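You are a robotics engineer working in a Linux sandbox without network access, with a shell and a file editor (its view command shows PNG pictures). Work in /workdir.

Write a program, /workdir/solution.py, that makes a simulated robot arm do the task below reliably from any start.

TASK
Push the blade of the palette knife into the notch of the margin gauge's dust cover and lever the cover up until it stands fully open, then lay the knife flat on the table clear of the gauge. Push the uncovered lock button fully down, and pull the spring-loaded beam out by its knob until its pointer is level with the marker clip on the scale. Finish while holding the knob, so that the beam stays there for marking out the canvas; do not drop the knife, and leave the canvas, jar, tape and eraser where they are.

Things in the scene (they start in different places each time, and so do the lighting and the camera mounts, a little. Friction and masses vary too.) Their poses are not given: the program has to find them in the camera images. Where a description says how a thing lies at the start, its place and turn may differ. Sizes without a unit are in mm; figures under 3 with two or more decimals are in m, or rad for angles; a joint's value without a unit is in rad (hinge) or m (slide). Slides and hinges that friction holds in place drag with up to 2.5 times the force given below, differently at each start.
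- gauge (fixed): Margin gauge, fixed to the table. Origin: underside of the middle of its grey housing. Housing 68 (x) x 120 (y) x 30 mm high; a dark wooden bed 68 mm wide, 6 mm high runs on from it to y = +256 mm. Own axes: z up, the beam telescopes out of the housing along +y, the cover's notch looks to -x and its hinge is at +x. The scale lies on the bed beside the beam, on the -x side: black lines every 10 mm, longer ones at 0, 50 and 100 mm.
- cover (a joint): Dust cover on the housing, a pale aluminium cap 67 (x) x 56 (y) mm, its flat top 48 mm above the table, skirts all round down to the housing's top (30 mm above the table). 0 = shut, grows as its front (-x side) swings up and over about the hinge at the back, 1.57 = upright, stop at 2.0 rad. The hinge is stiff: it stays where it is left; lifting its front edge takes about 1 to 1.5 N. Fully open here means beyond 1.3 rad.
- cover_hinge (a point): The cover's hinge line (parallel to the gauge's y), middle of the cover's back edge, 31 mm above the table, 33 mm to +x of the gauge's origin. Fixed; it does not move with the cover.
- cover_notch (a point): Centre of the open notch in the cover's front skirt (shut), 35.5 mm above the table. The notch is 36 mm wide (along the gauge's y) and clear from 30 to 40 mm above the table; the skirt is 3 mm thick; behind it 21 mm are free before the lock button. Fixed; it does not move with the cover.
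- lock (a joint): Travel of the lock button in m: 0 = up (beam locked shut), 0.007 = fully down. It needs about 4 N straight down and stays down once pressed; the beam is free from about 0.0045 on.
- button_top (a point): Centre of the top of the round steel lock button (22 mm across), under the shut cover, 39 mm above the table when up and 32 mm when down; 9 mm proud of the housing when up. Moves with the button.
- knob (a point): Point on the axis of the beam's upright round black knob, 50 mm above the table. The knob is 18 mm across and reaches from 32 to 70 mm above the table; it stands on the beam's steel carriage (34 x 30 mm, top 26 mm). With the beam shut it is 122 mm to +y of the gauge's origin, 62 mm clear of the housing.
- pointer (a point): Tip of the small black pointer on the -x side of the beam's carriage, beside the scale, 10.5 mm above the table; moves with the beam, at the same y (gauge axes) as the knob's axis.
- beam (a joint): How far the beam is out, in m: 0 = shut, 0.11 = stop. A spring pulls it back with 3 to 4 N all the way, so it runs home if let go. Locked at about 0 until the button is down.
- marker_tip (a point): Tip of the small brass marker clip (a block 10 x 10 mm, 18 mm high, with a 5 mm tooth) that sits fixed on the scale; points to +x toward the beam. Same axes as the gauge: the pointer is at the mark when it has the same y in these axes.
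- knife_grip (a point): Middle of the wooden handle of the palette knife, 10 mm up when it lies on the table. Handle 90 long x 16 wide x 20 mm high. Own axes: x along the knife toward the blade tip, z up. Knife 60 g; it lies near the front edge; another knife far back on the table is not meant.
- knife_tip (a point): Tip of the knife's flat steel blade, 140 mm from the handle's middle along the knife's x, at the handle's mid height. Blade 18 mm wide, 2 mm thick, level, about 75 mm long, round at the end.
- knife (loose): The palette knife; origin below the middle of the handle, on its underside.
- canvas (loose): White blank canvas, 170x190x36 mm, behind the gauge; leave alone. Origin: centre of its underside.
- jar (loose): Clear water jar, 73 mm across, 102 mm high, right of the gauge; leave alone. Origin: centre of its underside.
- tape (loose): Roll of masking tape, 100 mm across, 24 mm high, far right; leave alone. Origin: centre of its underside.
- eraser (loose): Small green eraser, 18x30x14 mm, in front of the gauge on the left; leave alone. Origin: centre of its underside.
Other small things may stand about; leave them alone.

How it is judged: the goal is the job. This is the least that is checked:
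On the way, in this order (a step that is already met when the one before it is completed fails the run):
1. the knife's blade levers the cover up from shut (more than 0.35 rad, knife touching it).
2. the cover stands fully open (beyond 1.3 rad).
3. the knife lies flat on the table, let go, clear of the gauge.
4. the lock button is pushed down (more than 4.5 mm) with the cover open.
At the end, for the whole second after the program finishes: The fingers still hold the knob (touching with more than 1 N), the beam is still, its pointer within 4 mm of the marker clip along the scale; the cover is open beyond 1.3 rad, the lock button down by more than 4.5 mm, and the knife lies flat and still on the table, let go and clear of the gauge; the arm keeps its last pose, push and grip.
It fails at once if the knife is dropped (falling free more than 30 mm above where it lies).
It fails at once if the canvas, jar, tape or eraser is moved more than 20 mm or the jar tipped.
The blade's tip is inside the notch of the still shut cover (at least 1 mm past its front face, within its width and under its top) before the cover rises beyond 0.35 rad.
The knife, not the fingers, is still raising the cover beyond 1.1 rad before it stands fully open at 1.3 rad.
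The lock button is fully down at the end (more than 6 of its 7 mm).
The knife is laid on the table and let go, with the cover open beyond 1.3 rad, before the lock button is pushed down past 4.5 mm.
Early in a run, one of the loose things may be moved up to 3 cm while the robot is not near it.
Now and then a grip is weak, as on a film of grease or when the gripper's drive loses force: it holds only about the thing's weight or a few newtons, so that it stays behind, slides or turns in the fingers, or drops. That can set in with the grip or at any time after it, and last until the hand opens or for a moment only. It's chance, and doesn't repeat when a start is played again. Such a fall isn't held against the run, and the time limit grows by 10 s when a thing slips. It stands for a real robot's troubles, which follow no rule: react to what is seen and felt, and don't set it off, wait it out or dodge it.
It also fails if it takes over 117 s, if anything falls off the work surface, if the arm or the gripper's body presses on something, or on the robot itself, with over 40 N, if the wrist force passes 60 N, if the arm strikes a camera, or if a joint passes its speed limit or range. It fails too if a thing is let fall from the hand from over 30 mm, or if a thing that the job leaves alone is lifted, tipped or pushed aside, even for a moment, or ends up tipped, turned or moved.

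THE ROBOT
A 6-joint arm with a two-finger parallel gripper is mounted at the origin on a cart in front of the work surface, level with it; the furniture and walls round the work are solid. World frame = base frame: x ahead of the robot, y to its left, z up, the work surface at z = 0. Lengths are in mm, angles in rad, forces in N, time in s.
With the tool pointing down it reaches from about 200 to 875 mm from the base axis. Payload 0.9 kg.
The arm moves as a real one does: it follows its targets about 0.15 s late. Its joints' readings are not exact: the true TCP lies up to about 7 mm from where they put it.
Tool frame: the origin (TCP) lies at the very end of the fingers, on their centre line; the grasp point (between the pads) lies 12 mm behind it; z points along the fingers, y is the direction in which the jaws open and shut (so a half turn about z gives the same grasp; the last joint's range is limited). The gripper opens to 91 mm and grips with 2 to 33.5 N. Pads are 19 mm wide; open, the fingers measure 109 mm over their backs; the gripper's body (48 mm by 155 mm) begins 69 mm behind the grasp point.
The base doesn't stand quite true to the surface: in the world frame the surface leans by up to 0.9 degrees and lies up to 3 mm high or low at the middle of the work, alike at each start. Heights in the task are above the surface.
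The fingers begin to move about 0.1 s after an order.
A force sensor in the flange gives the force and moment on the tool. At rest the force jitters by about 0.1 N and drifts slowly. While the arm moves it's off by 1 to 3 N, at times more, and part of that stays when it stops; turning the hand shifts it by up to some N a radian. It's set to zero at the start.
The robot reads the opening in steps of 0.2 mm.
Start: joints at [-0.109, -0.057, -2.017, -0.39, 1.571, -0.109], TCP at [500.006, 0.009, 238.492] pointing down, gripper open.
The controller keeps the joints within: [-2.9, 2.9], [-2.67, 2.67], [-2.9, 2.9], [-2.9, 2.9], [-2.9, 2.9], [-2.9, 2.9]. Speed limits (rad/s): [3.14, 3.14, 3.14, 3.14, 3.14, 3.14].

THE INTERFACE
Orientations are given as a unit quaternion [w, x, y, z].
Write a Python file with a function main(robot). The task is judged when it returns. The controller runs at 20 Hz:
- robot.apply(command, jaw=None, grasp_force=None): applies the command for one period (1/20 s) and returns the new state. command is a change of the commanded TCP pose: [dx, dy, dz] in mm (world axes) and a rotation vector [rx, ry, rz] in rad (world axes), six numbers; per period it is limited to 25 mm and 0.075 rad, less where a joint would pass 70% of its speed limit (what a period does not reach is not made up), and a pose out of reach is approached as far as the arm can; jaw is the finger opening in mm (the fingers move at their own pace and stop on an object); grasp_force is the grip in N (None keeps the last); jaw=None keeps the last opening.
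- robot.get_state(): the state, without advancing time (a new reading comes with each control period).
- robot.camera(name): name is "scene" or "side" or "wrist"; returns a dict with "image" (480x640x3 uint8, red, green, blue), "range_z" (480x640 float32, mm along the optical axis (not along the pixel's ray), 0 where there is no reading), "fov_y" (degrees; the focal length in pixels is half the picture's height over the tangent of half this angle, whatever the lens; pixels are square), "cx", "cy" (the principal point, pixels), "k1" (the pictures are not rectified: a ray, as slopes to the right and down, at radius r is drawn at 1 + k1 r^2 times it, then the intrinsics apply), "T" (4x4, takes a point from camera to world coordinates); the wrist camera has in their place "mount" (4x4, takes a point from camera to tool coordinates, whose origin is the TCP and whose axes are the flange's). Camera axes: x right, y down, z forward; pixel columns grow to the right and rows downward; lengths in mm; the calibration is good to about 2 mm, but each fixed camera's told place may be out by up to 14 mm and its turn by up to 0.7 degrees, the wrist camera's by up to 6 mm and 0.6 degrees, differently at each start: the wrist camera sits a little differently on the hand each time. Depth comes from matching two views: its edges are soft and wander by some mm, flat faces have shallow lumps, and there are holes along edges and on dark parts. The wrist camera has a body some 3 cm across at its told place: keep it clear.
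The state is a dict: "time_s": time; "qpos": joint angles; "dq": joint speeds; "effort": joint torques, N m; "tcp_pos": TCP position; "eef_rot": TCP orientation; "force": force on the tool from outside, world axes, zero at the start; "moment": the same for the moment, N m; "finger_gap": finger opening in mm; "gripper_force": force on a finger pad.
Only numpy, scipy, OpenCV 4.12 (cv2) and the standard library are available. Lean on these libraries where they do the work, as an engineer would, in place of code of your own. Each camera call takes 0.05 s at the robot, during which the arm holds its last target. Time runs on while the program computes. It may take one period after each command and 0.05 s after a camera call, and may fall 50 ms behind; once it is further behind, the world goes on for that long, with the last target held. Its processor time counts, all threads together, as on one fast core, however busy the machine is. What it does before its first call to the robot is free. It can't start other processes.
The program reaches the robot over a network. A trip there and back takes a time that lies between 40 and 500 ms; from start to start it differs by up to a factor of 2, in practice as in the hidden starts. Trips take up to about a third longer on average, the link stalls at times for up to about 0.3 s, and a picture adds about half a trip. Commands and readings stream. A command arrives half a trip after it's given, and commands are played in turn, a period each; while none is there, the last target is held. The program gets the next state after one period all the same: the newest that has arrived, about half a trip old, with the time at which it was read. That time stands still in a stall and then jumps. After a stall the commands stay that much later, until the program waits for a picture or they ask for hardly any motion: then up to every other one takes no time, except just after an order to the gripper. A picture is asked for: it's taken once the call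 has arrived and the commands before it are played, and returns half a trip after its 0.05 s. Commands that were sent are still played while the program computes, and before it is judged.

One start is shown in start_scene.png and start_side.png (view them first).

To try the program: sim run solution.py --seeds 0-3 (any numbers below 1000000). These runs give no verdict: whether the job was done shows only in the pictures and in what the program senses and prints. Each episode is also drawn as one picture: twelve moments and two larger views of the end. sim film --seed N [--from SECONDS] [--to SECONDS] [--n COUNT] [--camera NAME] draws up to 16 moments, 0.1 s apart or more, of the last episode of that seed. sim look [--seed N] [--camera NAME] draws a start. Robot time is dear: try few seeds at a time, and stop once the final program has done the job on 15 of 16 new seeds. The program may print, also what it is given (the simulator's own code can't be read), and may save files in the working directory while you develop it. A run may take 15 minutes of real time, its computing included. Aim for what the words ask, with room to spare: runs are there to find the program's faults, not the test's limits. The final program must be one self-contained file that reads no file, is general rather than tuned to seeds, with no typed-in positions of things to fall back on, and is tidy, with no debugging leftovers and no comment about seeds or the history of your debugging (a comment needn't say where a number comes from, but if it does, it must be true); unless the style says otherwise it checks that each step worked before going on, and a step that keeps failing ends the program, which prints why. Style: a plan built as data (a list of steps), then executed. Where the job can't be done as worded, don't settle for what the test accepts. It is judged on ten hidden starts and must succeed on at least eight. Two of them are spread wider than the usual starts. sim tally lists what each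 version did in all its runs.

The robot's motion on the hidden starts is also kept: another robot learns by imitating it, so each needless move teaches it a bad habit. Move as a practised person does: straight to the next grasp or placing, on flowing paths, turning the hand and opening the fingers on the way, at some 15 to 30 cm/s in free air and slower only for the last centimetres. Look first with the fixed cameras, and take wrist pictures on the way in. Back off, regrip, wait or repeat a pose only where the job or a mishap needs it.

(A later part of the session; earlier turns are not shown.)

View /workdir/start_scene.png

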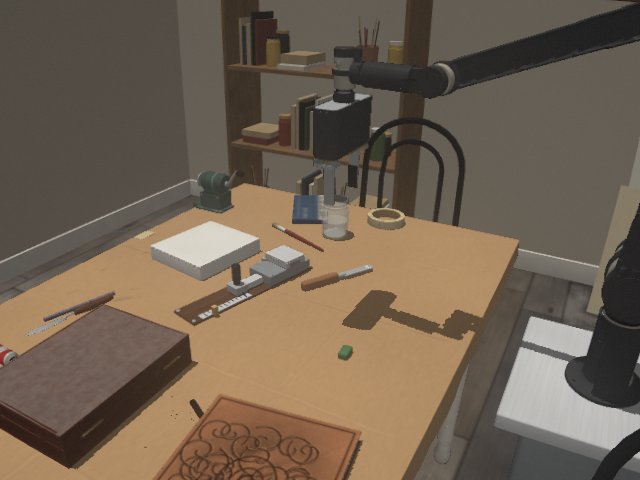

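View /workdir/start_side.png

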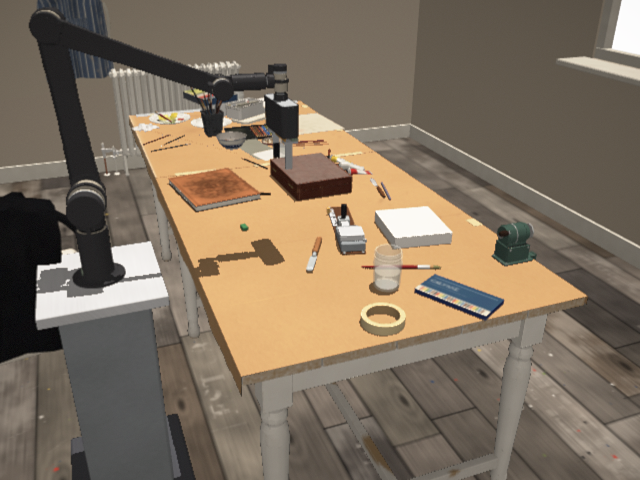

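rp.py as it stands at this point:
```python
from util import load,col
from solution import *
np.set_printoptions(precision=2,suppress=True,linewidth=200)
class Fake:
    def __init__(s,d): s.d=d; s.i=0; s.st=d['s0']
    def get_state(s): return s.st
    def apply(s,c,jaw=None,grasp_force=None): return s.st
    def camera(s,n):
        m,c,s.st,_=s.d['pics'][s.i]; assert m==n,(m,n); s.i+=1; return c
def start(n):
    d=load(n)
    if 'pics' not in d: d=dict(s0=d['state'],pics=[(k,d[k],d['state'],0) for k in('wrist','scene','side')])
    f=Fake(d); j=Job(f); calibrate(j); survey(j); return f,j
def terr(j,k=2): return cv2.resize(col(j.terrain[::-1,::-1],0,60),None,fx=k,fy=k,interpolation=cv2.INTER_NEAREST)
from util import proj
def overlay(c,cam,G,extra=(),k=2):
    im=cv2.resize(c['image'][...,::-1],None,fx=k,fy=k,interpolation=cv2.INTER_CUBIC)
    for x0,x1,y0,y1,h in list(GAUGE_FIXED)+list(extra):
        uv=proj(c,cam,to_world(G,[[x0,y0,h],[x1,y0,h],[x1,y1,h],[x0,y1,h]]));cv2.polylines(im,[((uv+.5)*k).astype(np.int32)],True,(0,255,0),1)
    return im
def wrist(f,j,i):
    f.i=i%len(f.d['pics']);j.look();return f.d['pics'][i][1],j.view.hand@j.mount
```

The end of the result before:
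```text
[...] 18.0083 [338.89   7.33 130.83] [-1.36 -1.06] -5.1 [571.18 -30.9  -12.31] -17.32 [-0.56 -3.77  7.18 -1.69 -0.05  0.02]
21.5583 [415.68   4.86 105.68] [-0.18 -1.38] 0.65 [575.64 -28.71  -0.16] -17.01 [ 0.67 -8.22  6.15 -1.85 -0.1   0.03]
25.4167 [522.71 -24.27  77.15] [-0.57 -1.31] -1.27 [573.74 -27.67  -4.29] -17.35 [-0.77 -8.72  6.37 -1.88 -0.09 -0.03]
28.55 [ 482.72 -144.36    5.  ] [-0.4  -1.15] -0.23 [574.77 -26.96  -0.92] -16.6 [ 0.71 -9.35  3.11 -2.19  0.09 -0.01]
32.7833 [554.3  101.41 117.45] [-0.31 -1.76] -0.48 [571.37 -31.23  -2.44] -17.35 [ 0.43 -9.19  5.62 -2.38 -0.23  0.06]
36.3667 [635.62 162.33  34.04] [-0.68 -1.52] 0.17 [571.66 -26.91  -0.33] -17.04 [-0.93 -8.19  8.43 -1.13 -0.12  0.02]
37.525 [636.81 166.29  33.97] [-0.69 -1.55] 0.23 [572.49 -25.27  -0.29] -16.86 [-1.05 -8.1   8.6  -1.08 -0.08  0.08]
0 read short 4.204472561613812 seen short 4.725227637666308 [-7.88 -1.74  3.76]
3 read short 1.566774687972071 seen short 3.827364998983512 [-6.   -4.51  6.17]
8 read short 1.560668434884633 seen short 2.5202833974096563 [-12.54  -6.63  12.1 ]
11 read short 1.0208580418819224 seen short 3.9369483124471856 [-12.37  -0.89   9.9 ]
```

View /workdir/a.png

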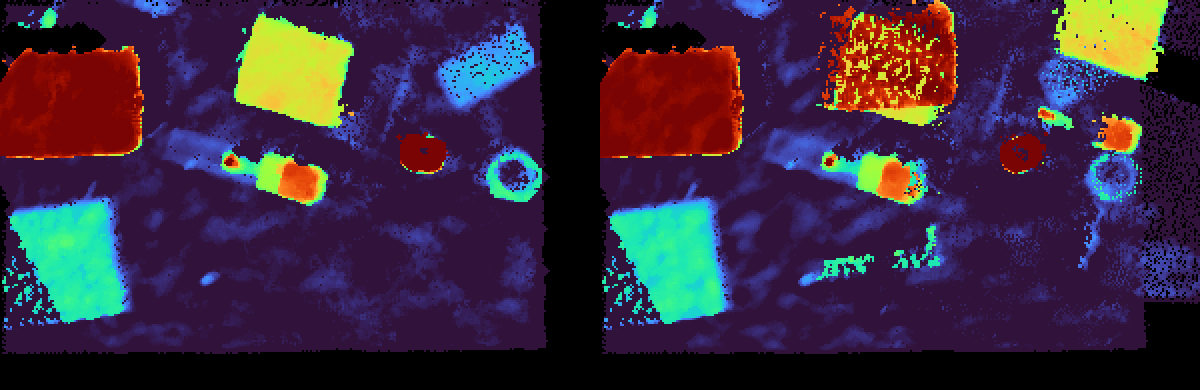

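```bash
cd /workdir; sim film --seed 11 --from 14 --to 18 --n 4 --camera side; sed -n '/^def find_gauge/,/^def cover_angle/p' p1.py; python3 - <<'E'
from rp import *
for n in (11,0,3,8):
  f,j=start(f'r{n}')
  for i,p in enumerate(f.d['pics']):
    if i>3 and p[0]=='wrist':
        wrist(f,j,i);v=j.view
        if v.hand[2,3]<20: continue
        try: g=find_gauge(v,GAUGE_PULLED,j.gauge)
        except StepFailed: continue
        x,y,z=to_local(g,v.points).T;h=v.relief[:,2];m=(abs(x)<28)&(y>22)&(y<55)&(abs(h-30)<5)
        print(n,p[2]['time_s'],v.hand[:3,3],v.plane*[100,100,1],g[:3,3],v.table_z(g[:3,3]).round(2),m.sum(),np.percentile(h[m],[10,50,90]) if m.any() else 0)
E
```

```text
picture: /workdir/pics/part_0_11.png
def find_gauge(view, shape, guess):
    """The gauge's frame from a wrist view, near a guess; its height is taken from the housing's top."""
    relief = view.relief[view.relief[:, 2] < 75]
    flat = frame([*guess[:2, 3], 0], heading(guess))
    for _ in range(2):
        flat, error = shape.refine(relief, flat)
    require(error < 2.8, f"the wrist camera does not find the gauge (fit {error:.1f} mm)")
    gauge = view.on_table(flat)
    x, y, z = to_local(gauge, view.points[::3]).T
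    housing = z[(np.abs(x) < 28) & (y > 22) & (y < 55) & (np.abs(z - HOUSING_TOP) < 4)]
    return gauge @ frame([0, 0, np.median(housing) - HOUSING_TOP]) if len(housing) > 50 else gauge


def cover_angle(view, gauge):
11 8.7833 [416.36   4.44 113.58] [-0.46 -1.09  0.63] [572.8  -30.17  -2.87] -1.69 3697 [28.04 28.82 29.62]
11 12.2583 [417.94   3.67  94.49] [-0.64 -1.17  2.88] [572.92 -29.44  -1.57] -0.43 4151 [28.12 28.88 29.63]
11 18.0083 [338.89   7.33 130.83] [-1.36 -1.06  1.86] [570.96 -31.    -6.73] -5.57 1180 [28.04 28.84 29.7 ]
11 21.5583 [415.68   4.86 105.68] [-0.18 -1.38  1.11] [575.53 -29.09  -0.65] 0.51 5378 [28.05 28.86 29.67]
11 25.4167 [522.71 -24.27  77.15] [-0.57 -1.31  1.35] [573.41 -28.61  -2.72] -1.55 8736 [27.99 28.82 29.67]
11 32.7833 [554.3  101.41 117.45] [-0.31 -1.76  0.6 ] [570.97 -31.15  -1.79] -0.64 6364 [27.97 28.84 29.7 ]
11 36.3667 [635.62 162.33  34.04] [-0.68 -1.52  3.32] [571.39 -29.37  -0.12] -0.12 0 0
11 37.525 [636.81 166.29  33.97] [-0.69 -1.55  3.39] [571.55 -29.25  -0.08] -0.08 0 0
0 9.2167 [404.02 -45.72 111.16] [ 0.    0.11 -0.84] [566.12 -79.47  -2.06] -0.9 5296 [28.   28.83 29.61]
0 13.05 [512.41 -78.46  75.49] [-0.11  0.09 -0.03] [565.67 -81.58  -1.93] -0.74 9304 [27.98 28.82 29.64]
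0 20.1417 [545.28  46.17 123.05] [-0.03 -0.28 -2.4 ] [564.55 -83.56  -3.55] -2.32 6256 [27.92 28.8  29.66]
0 23.5083 [627.87 106.14  33.91] [-0.24 -0.15 -1.13] [565.19 -83.93  -2.37] -2.37 0 0
0 24.7167 [629.29 110.7   33.85] [-0.25 -0.15 -1.12] [565.78 -83.77  -2.41] -2.41 0 0
3 9.0 [385.72 -62.97 109.25] [-0.3  -0.25 -0.14] [532.2  -52.32  -2.82] -1.61 3560 [27.89 28.75 29.65]
3 12.8583 [475.13 -67.33  71.98] [-0.36 -0.23  0.56] [532.64 -50.85  -2.51] -1.25 11088 [27.94 28.76 29.59]
3 20.0417 [471.67  61.23 120.86] [-0.17 -0.83 -0.49] [530.75 -53.95  -2.19] -0.97 6483 [27.92 28.79 29.65]
3 23.325 [528.49 131.44  36.17] [-0.62 -0.43  1.26] [532.26 -52.79  -1.79] -1.79 0 0
3 24.3833 [528.31 135.59  36.1 ] [-0.59 -0.43  1.06] [531.92 -54.21  -1.85] -1.85 0 0
8 16.425 [418.78 -49.   112.38] [-0.17 -0.59 -0.77] [563.33  -2.55  -2.8 ] -1.72 5356 [28.08 28.91 29.73]
8 20.2083 [516.24 -22.33  74.96] [-0.32 -0.85 -0.08] [563.84  -4.49  -2.91] -1.83 9153 [28.05 28.9  29.73]
8 27.2667 [490.37 103.18 118.42] [ 0.3  -1.54 -2.35] [561.18  -7.64  -1.63] -0.54 6510 [28.04 28.92 29.79]
8 30.3667 [537.3  176.36  35.59] [-0.5  -1.17  1.44] [561.54  -6.43  -1.32] -1.32 0 0
8 31.375 [536.87 178.97  35.55] [-0.47 -1.18  1.22] [561.55  -7.13  -1.32] -1.32 0 0
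```

View /workdir/pics/part_0_11.png

```bash
cd /workdir; cat p2.py
```

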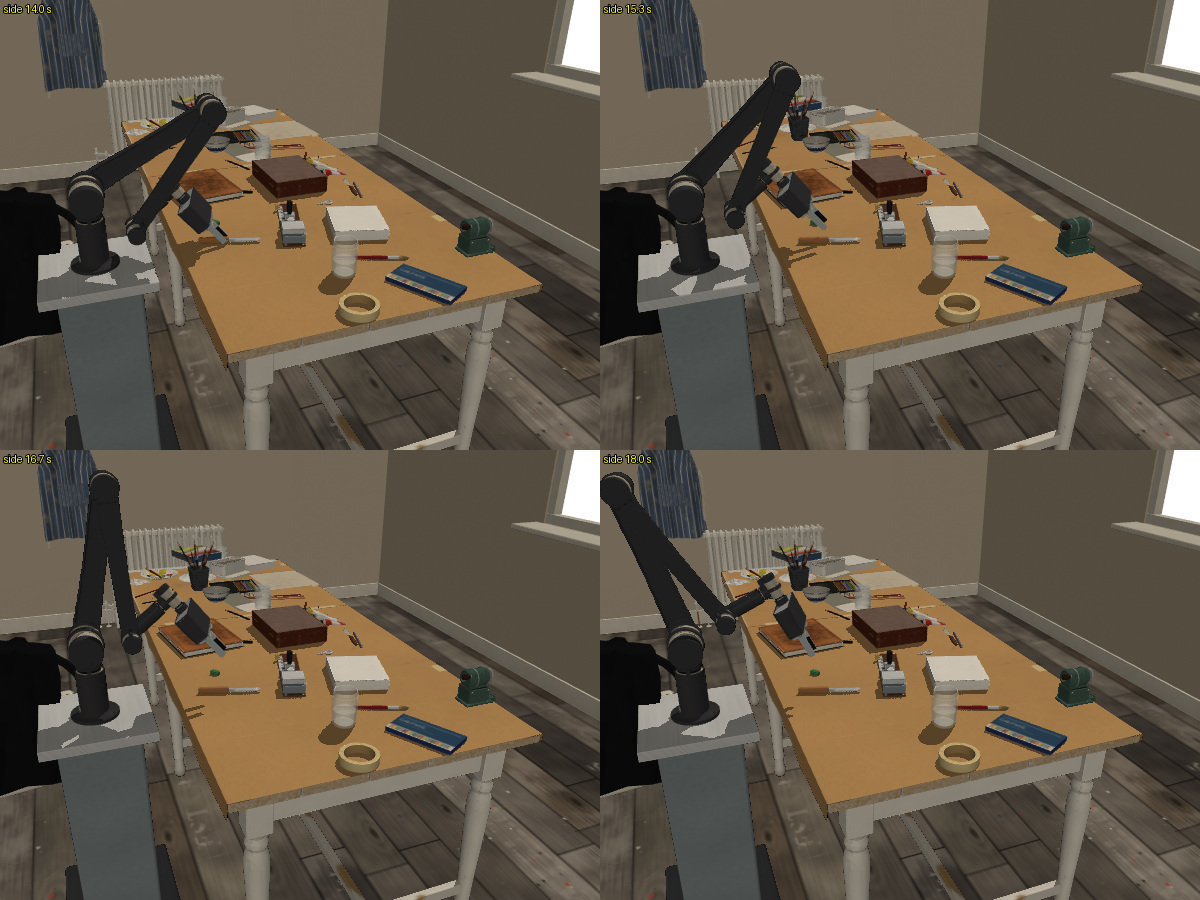

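```text


# ---------------------------------------------------------------- what is known so far

class Job:
    """The arm, and what has been learnt about the scene."""

    def __init__(self, robot):
        self.arm = Arm(robot)
        self.mount = None       # wrist camera in the hand
        self.view = None        # newest wrist view
        self.terrain = None     # heights over WORKSPACE without the knife, NaN off the table
        self.gauge = None       # frames in the world
        self.knife = None
        self.held = None        # the knife's frame in the hand
        self.held_gap = None    # finger opening on the thing in the hand
        self.grasp = None
        self.cover = 0.0
        self.mark = None        # the marker's y in gauge axes

    def look(self):
        self.arm.hold(0.1)
        shot = self.arm.picture("wrist")
        self.view = View(shot, self.arm.hand @ self.mount, self.arm)
        return self.view

    def locate_gauge(self, shape):
        self.gauge = self.view.on_table(find_gauge(self.view, shape, self.gauge))

    def measure_held_knife(self):
        """Update the knife's place in the hand; a blade that is out of sight has swung up to the palm."""
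        seen = knife_in_hand(self.view, self.held)
        self.held = frame([0, 0, 0], pitch=1.2 - elevation(self.held)) @ self.held if seen is None else seen

    def map_terrain(self, relief, knife):
        """Enter newly seen heights in the terrain, leaving out the knife."""
        x, y, z = to_local(knife, relief).T
        relief = relief.copy()
        relief[(x > -HANDLE_END - 15) & (x < KNIFE_TIP[0] + 15) & (np.abs(y) < 24) & (z < 24), 2] = 0
        top, mean = WORKSPACE.top_heights(relief), WORKSPACE.mean_heights(relief)
        tall = ndimage.rank_filter(np.nan_to_num(top), -3, size=3)
        heights = np.where(tall > 20, tall, ndimage.median_filter(np.nan_to_num(mean), 3))
        if self.terrain is None:
            table = ndimage.binary_fill_holes(ndimage.binary_closing(np.isfinite(top), iterations=3))
            self.terrain = np.where(table, 0.0, np.nan)
        self.terrain = np.where(np.isfinite(top) | (tall > 20), heights, self.terrain)

    def obstacles(self):
        """Search tree of points that fill whatever stands on the table."""
        levels = np.arange(7, 130, 5)
        i, j, k = np.nonzero(self.terrain[..., None] + 1 > levels)
        return cKDTree(np.c_[WORKSPACE.centres(np.c_[i, j]), levels[k]])

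    def tallest_near(self, place, radius):
        cells = np.argwhere(self.terrain > 0)
        near = cells[np.linalg.norm(WORKSPACE.centres(cells) - place[:2], axis=1) < radius]
        return self.terrain[tuple(near.T)].max(initial=0)

    def at_gauge(self, point, lean=LEAN):
        """Hand pose with the TCP at a point in gauge axes, facing the gauge."""
        return pose_of(frame(to_world(self.gauge, point), heading(self.gauge), lean))

    def with_knife_at(self, knife):
        return pose_of(knife @ np.linalg.inv(self.held))

    def with_tip_at(self, point):
        """Hand pose with the knife level, square to the gauge, and its tip at a point in gauge axes."""
        return self.with_knife_at(frame(to_world(self.gauge, point), heading(self.gauge)) @ frame(-KNIFE_TIP))

    def grip_changed(self):
        return abs(self.arm.gap - self.held_gap) > 2.0

    def cover_to_open(self):
        return self.cover < COVER_OPEN

    def knife_at_rest(self):
        """Whether the knife was last seen flat on the table and clear of the gauge."""
        if self.held is not None or self.view is None:
            return False
        outline = to_world(self.knife, KNIFE_POINTS)
        lift = outline[:, 2] - self.view.table_z(outline) - KNIFE_POINTS[:, 2]
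        spot = to_local(self.gauge, outline)[:, :2]
        clearance = np.linalg.norm(spot - np.clip(spot, BED[0:4:2], BED[1:4:2]), axis=1).min()
        return np.abs(lift).max() < 4.5 and clearance > 25

    def knife_wanted(self):
        return self.cover_to_open() or not self.knife_at_rest()

    def regrip_wanted(self):
        return self.cover_to_open() and not self.grasp.levers


# ---------------------------------------------------------------- choices

@dataclass(frozen=True)
class Grasp:
    along: float        # place on the handle
    lean: float
    twist: float        # the hand's heading off the knife's; closing the fingers squares the knife up
    reverse: bool       # blade behind the hand

    @property
    def levers(self):
        """Whether the knife can be worked with in this grasp, and not only moved."""
        return self.along >= 20 and self.lean > 0.15 and not self.reverse

    @property
    def cost(self):
        return ((GRIP_ALONG - self.along) / 30 + abs(self.lean - LEAN) + 2 * abs(self.twist)
                + 5 * (not self.levers))

    @property
    def on_knife(self):
        """The closed hand's frame in knife axes, with the fingers' lower corner just off the table."""
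        return frame([self.along, 0, 2.0 + PAD_HALF_WIDTH * abs(np.sin(self.lean))], np.pi * self.reverse, self.lean)

    def hand(self, knife):
        place = to_world(knife, self.on_knife[:3, 3])
        return frame(place, heading(knife) + np.pi * self.reverse + self.twist, self.lean)


GRASPS = sorted(itertools.starmap(Grasp, itertools.product(
    (GRIP_ALONG, 22, 0, -25), (LEAN, 0.2, 0.7, 0.0, -0.35, -0.7), (0, 0.13, -0.13, 0.26, -0.26, 0.39, -0.39),
    (False, True))), key=lambda grasp: grasp.cost)


def choose_grasp(job):
    """The handiest grasp that the arm can reach and that keeps hand and knife clear of other things."""
    obstacles = job.obstacles()
    roomiest = (4.0, None)
    for grasp in GRASPS:
        hand = grasp.hand(job.knife)
        if not reachable(hand):
            continue
        parts = [(BODY_POINTS, 0), (FINGER_POINTS, 7)]
        if grasp.twist:
            parts.append((to_local(grasp.on_knife, KNIFE_POINTS), 2))
        room = min(obstacles.query(to_world(hand, points), distance_upper_bound=15)[0].min() + allowance
                   for points, allowance in parts)
        if room >= 14:
            return grasp
        if room > roomiest[0]:
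            roomiest = (room, grasp)
    if roomiest[1] is None:
        raise StepFailed("there is no room for the hand at the knife")
    return roomiest[1]


def choose_resting_place(job):
    """The knife's frame on the nearest patch of bare table with room all round it."""
    room = ndimage.distance_transform_edt(~(job.terrain > 6)) * WORKSPACE.cell
    room = np.minimum(room, ndimage.distance_transform_edt(np.isfinite(job.terrain)) * WORKSPACE.cell + 20)
    now = hand_frame(job.arm.pose) @ job.held
    grip = np.linalg.inv(job.held)[:3, 3] * [1, 1, 0]
    shifts = np.array(list(itertools.product(range(-240, 241, 10), range(-240, 241, 10), [0])))
    places = job.arm.pose[:3] * [1, 1, 0] + shifts
    spine = np.linspace([-HANDLE_END, 0, 0], [KNIFE_TIP[0], 0, 0], 12) - grip
    options = []
    for turn in np.arange(-3.0, 3.1, 0.2):
        yaw = heading(now) + turn
        if abs(wrap(yaw - heading(job.gauge))) > 1.3:
            continue
        least = room[WORKSPACE.index(places[:, None] + to_world(frame([0, 0, 0], yaw), spine))].min(1)
        costs = np.linalg.norm(shifts, axis=1) + 120 * abs(turn) + 12 * np.maximum(0, 58 - least)
        options += [(cost, place, yaw) for cost, place in zip(costs[least > 25], places[least > 25])]
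    for _, place, yaw in sorted(options, key=lambda option: option[0]):
        if reachable(frame(place, yaw, LEAN)) and job.tallest_near(place, 110) < 60:
            return frame(place + [0, 0, job.view.table_z(place)], yaw) @ frame(-grip)
    raise StepFailed("there is no bare patch of table for the knife")


def tip_under_cover(angle):
    """Where the blade's tip is, in gauge axes, while it holds the cover at `angle`."""
    out = np.interp(angle, [0.0, 0.6, 1.2], [53, 55, 53])
    up = np.interp(angle, [0.0, 0.5], [8, 14])
    return HINGE + out * np.array([-np.cos(angle), 0, np.sin(angle)]) + up * np.array([np.sin(angle), 0, np.cos(angle)])


# ---------------------------------------------------------------- steps

def travel(job, legs, **options):
    require(job.arm.follow(legs, **options), "the hand ran into something")


def carry(job, legs, **options):
    """Move with the knife, stopping if it slips or runs into something."""
    done = job.arm.follow(legs, stop=job.grip_changed, **options)
    require(not job.grip_changed(), "the knife slipped in the fingers")
    require(done, "the knife ran into something")


def calibrate(job):
    shot = job.arm.picture("wrist")
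    job.mount = calibrate_mount(shot, job.arm.gap)


def survey(job):
    """Find the gauge and the knife with the fixed cameras, lining the two up on the gauge."""
    shape = GAUGE_SHUT if job.gauge is None else GAUGE_ANY
    reliefs, gauges = [], []
    for name in ("scene", "side"):
        shot = job.arm.picture(name)
        relief = View(shot, shot["T"], job.arm).relief
        relief = relief[relief[:, 2] < 115]
        gauge, misfit = shape.search(relief, Grid(WORKSPACE.low, WORKSPACE.high, 8), np.arange(-1.2, 1.21, 0.1))
        if misfit < 0.5:
            reliefs.append(relief)
            gauges.append(shape.refine(relief, gauge)[0])
    require(gauges, "the fixed cameras do not see the gauge")
    if job.gauge is None:
        job.gauge = frame(np.mean(gauges, axis=0)[:3, 3], np.mean([heading(gauge) for gauge in gauges]))
    relief = np.vstack([part + (job.gauge - gauge)[:3, 3] * [1, 1, 0] for part, gauge in zip(reliefs, gauges)])
    in_reach = np.linalg.norm(relief[:, :2], axis=1) < 860
    job.knife, misfit = KNIFE.search(relief[in_reach], Grid(WORKSPACE.low, WORKSPACE.high, 5), ALL_HEADINGS)
    require(misfit < 0.6, "the fixed cameras do not see the knife")
    job.map_terrain(relief, job.knife)


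def approach_knife(job):
    """Go above the handle, already turned for the grasp, and measure the knife from there."""
    for _ in range(3):
        hand = choose_grasp(job).hand(job.knife)
        above = frame(hand[:3, 3], heading(hand)) @ frame([-30, 0, LOOK_HEIGHT + 10], pitch=elevation(hand))
        travel(job, [(pose_of(above), FREE_SPEED)], jaw=JAW_READY)
        view = job.look()
        middle = to_world(job.knife, [48, 0, 0])
        knife, misfit = KNIFE.search(view.relief, around(middle, 150, 3), ALL_HEADINGS)
        knife, error = KNIFE.refine(view.relief, knife, propped=True)
        require(misfit < 0.65 and error < 3, "the wrist camera does not find the knife")
        job.map_terrain(view.relief, knife)
        job.knife = view.on_table(knife)
        if np.linalg.norm(to_world(job.knife, [48, 0, 0]) - middle) < 50:
            return
    raise StepFailed("the knife is not where it was seen")


def grasp_knife(job):
    arm = job.arm
    job.grasp = choose_grasp(job)
    pose = pose_of(job.grasp.hand(job.knife))
    entry = np.clip(job.tallest_near(pose, 120), 45, 90)
    travel(job, [(raised(pose, entry), FREE_SPEED), (raised(pose, 12), 200), (pose, 60)], blend=0.35)
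    arm.grip()
    require(abs(arm.gap - HANDLE_WIDTH) < 5.5, "the fingers missed the handle")
    job.held, job.held_gap = np.linalg.inv(job.grasp.on_knife), arm.gap


def lifted_route(job, goal):
    """Legs that take the knife up from where it is and over to `goal`, above all that lies between."""
    start = job.arm.pose
    swept = np.vstack([to_world(hand_frame(pose) @ job.held, KNIFE_POINTS) for pose in np.linspace(start, goal, 20)])
    level = ndimage.maximum_filter(np.nan_to_num(job.terrain), 15)[WORKSPACE.index(swept)].max() + 30
    legs = [(raised(start, max(0.0, max(level, 45) - start[2])), 200)]
    if level > goal[2]:
        legs.append((raised(goal, level - goal[2]), FREE_SPEED))
    return legs + [(goal, FREE_SPEED)]


def bring_knife(job):
    """Carry the knife to above and before the cover, and measure blade and cover in one picture."""
    carry(job, lifted_route(job, job.with_tip_at([COVER_FRONT_X - 18, COVER_Y, LOOK_HEIGHT])))
    pitch = elevation(job.held)
    job.look()
    job.measure_held_knife()
    require(abs(elevation(job.held) - pitch) < 0.2, "the knife turned in the fingers")
    job.locate_gauge(GAUGE_ANY if job.cover > 0.1 else GAUGE_SHUT)


def insert_blade(job):
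    """Push the blade into the notch, or under the cover's edge if that is already raised."""
    if job.cover < 0.8:
        job.cover = cover_angle(job.view, job.gauge)
    inside = tip_under_cover(job.cover - 0.17) if job.cover > 0.17 else np.array([COVER_FRONT_X + 14, COVER_Y, NOTCH_Z])
    before = inside - [26 + 15 * job.cover, 0, 0]
    carry(job, [(job.with_tip_at(before + [-3, 0, 12]), 200), (job.with_tip_at(before), 70),
                (job.with_tip_at(inside), 45)], blend=0.3, force_limit=10)


def lever_cover(job):
    """Swing the blade's tip up and over about the hinge."""
    swing = np.linspace(max(0.0, job.cover - 0.17), COVER_GOAL, 16)
    carry(job, [(job.with_tip_at(tip_under_cover(angle)), np.interp(angle, [0, 0.6], [35, 80])) for angle in swing],
          blend=0.25, force_limit=16)
    job.cover = cover_angle(job.look(), job.gauge)
    require(not job.cover_to_open(), f"the cover stands at only {job.cover:.2f} rad")
    job.measure_held_knife()
    job.locate_gauge(GAUGE_ANY)


def out_from_cover(job):
    """A leg that draws the blade straight back from the gauge, if it is over it."""
    x, y, _ = to_local(job.gauge, to_world(job.arm.target @ job.held, KNIFE_TIP))
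    if x < COVER_FRONT_X - 10 or x > 70 or abs(y - COVER_Y) > 20:
        return []
    return [(job.arm.pose - np.r_[job.gauge[:3, 0], 0, 0] * (x - COVER_FRONT_X + 20), 200)]


def lay_knife(job):
    """Lay the knife on bare table, levelling it if it has turned in the fingers, and let go."""
    arm = job.arm
    legs = out_from_cover(job)
    job.knife = choose_resting_place(job)
    pose = job.with_knife_at(job.knife)
    lean = np.clip(pose[4], -0.7, 0.8)
    unlevel, pose[4] = lean - pose[4], lean
    pose[2] = max(pose[2] - 0.5, job.view.table_z(pose) + PAD_HALF_WIDTH * abs(np.sin(lean)) + 0.5)
    touchdown = pose + np.r_[job.knife[:3, :3] @ [-np.sign(unlevel) * 90 * (1 - np.cos(unlevel)), 0,
                                                   90 * abs(np.sin(unlevel)) + 10], 0, 0]
    above = raised(touchdown, 35)
    legs = legs + [(above, 220)] if legs else lifted_route(job, above)
    carry(job, legs + [(touchdown, 180), (pose, 45)], blend=0.35)
    arm.hold(0.1)
    arm.release()
    job.held = None
    view = job.look()
    knife, error = KNIFE.refine(view.relief, job.knife, propped=True)
    job.knife = view.on_table(knife)
    require(error < 3 and job.knife_at_rest(), "the knife does not lie flat and clear of the gauge")


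def press_button(job):
    """Push straight down with the shut fingertips until the button's stop is felt."""
    arm = job.arm
    down = job.at_gauge(BUTTON_DOWN, lean=0.0)
    travel(job, [(arm.pose_above(70), 220), (job.at_gauge(BUTTON_DOWN + [-12, 0, 38], lean=0.0), FREE_SPEED),
                 (raised(down, BUTTON_TRAVEL + 5), 140)], jaw=0.0, jaw_leg=1, blend=0.4)
    rest = arm.force[2]

    def pressed():
        return arm.force[2] - rest > PRESS_FORCE

    if arm.follow([(raised(down, -2), 30), (raised(down, -10), 3)], blend=0.15, force_limit=30, stop=pressed):
        arm.hold(0.5, until=pressed)
    require(pressed(), "the button's stop was not felt")


def approach_knob(job):
    """Go above and before the knob, and read the marker's place from there."""
    travel(job, [(job.arm.pose_above(80), 220), (job.at_gauge([-58, KNOB_Y - 8, LOOK_HEIGHT + 10]), FREE_SPEED)],
           jaw=JAW_READY, jaw_leg=1, force_limit=50)
    job.look()
    job.locate_gauge(GAUGE_ANY)
    job.mark = marker_y(job.view, job.gauge)


def check_button(job):
    rise = button_rise(job.view, job.gauge)
    require(rise < 0.8, f"the button is {rise:.1f} mm short of its stop")


def grasp_knob(job):
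    """Take the knob with a finger on each side along the beam, so that the spring cannot pull it free."""
    arm = job.arm
    grip = KNOB_GRIP + [0, KNOB_Y, 0]
    travel(job, [(job.at_gauge(grip + [-18, 0, 38]), 220), (job.at_gauge(grip), 130)], blend=0.35)
    arm.grip()
    job.held_gap = arm.gap
    require(abs(arm.gap - KNOB_WIDTH) < 3, "the fingers missed the knob")


def pull_beam(job):
    """Pull until the knob, which is level with the pointer, is seen level with the marker."""
    arm = job.arm
    short = job.mark - to_local(job.gauge, arm.pose[:3])[1]
    for _ in range(4):
        done = arm.follow([(arm.pose + np.r_[job.gauge[:3, 1] * short, 0, 0], 100)], stop=job.grip_changed)
        job.look()
        require(arm.firm and not job.grip_changed(), "the knob slipped in the fingers")
        require(done, "the beam does not slide")
        job.locate_gauge(GAUGE_PULLED)
        with suppress(StepFailed):      # the hand may hide the marker; its earlier reading then stands
            job.mark = marker_y(job.view, job.gauge)
        short = job.mark - to_local(job.gauge, arm.pose[:3])[1]
        if abs(short) < 1.8:
            print(f"holding the beam with the pointer {abs(short):.1f} mm from the marker")
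            return
    raise StepFailed(f"the pointer stays {abs(short):.1f} mm from the marker")


# ---------------------------------------------------------------- recovery

def free_hand(job):
    """After a mishap, put down whatever is still held and raise the open hand."""
    arm = job.arm
    arm.hold(0.3)
    if job.held is not None and arm.gap > 6:
        job.held_gap = arm.gap
        legs = out_from_cover(job) or [(arm.pose, FREE_SPEED)]
        try:
            carry(job, legs + [(raised(legs[0][0], max(0.0, 95 - arm.pose[2])), 200)], force_limit=40)
            job.look()
            lay_knife(job)
        except StepFailed as failure:
            print(f"while putting the knife down: {failure}")
            if job.held is not None and arm.gap > 6 and arm.pose[2] > 30:
                raise
    job.held = None
    if 6 < arm.gap < JAW_READY - 10:
        arm.release()
    arm.follow([(arm.pose_above(LOOK_HEIGHT + 15), 200)], force_limit=50)


def return_beam(job):
    """Ease the beam home and open the fingers, ready for a fresh grip."""
    job.arm.follow([(job.at_gauge(KNOB_GRIP + [0, KNOB_Y + 1, 0]), 100)], force_limit=40)
    job.arm.release()
    job.arm.hold(1.0, until=lambda: abs(job.arm.gap - JAW_READY) < 2)


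# ---------------------------------------------------------------- the plan

@dataclass(frozen=True)
class Step:
    name: str
    action: Callable                        # does the step; raises StepFailed if it did not work
    retry_from: str                         # step to go back to after a failure
    recover: Callable = None                # what to do before going back
    when: Callable = lambda job: True       # the step is skipped unless this holds
    then: str = None                        # step that follows, if not the next in the list


PLAN = [
    Step("calibrate wrist camera", calibrate, "calibrate wrist camera"),
    Step("survey", survey, "survey"),
    Step("approach knife", approach_knife, "survey", free_hand),
    Step("grasp knife", grasp_knife, "approach knife", free_hand, when=Job.knife_wanted),
    Step("move knife into the open", lay_knife, "survey", free_hand, when=Job.regrip_wanted, then="approach knife"),
    Step("bring knife", bring_knife, "survey", free_hand, when=Job.cover_to_open),
    Step("insert blade", insert_blade, "survey", free_hand, when=Job.cover_to_open),
    Step("lever cover", lever_cover, "survey", free_hand, when=Job.cover_to_open),
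    Step("lay knife", lay_knife, "survey", free_hand, when=Job.knife_wanted),
    Step("press button", press_button, "press button", free_hand),
    Step("approach knob", approach_knob, "approach knob"),
    Step("check button", check_button, "press button"),
    Step("grasp knob", grasp_knob, "approach knob", free_hand),
    Step("pull beam", pull_beam, "grasp knob", return_beam),
]


def execute(plan, job):
    """Run the steps in turn, going back as each one says when it fails, MAX_SETBACKS times at most."""
    position = {step.name: index for index, step in enumerate(plan)}
    setbacks = dict.fromkeys(position, 0)
    index = 0
    while index < len(plan):
        step = plan[index]
        index += 1
        if not step.when(job):
            continue
        try:
            step.action(job)
        except StepFailed as failure:
            print(f"{step.name}: {failure}")
            setbacks[step.name] += 1
            require(setbacks[step.name] <= MAX_SETBACKS, f"'{step.name}' keeps failing: {failure}")
            if step.recover:
                step.recover(job)
            index = position[step.retry_from]
        else:
            if step.then:
                setbacks[step.name] += 1
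                require(setbacks[step.name] <= MAX_SETBACKS, f"'{step.name}' does not help")
                index = position[step.then]


def main(robot):
    try:
        execute(PLAN, Job(robot))
    except StepFailed as failure:
        print(f"giving up: {failure}")
```

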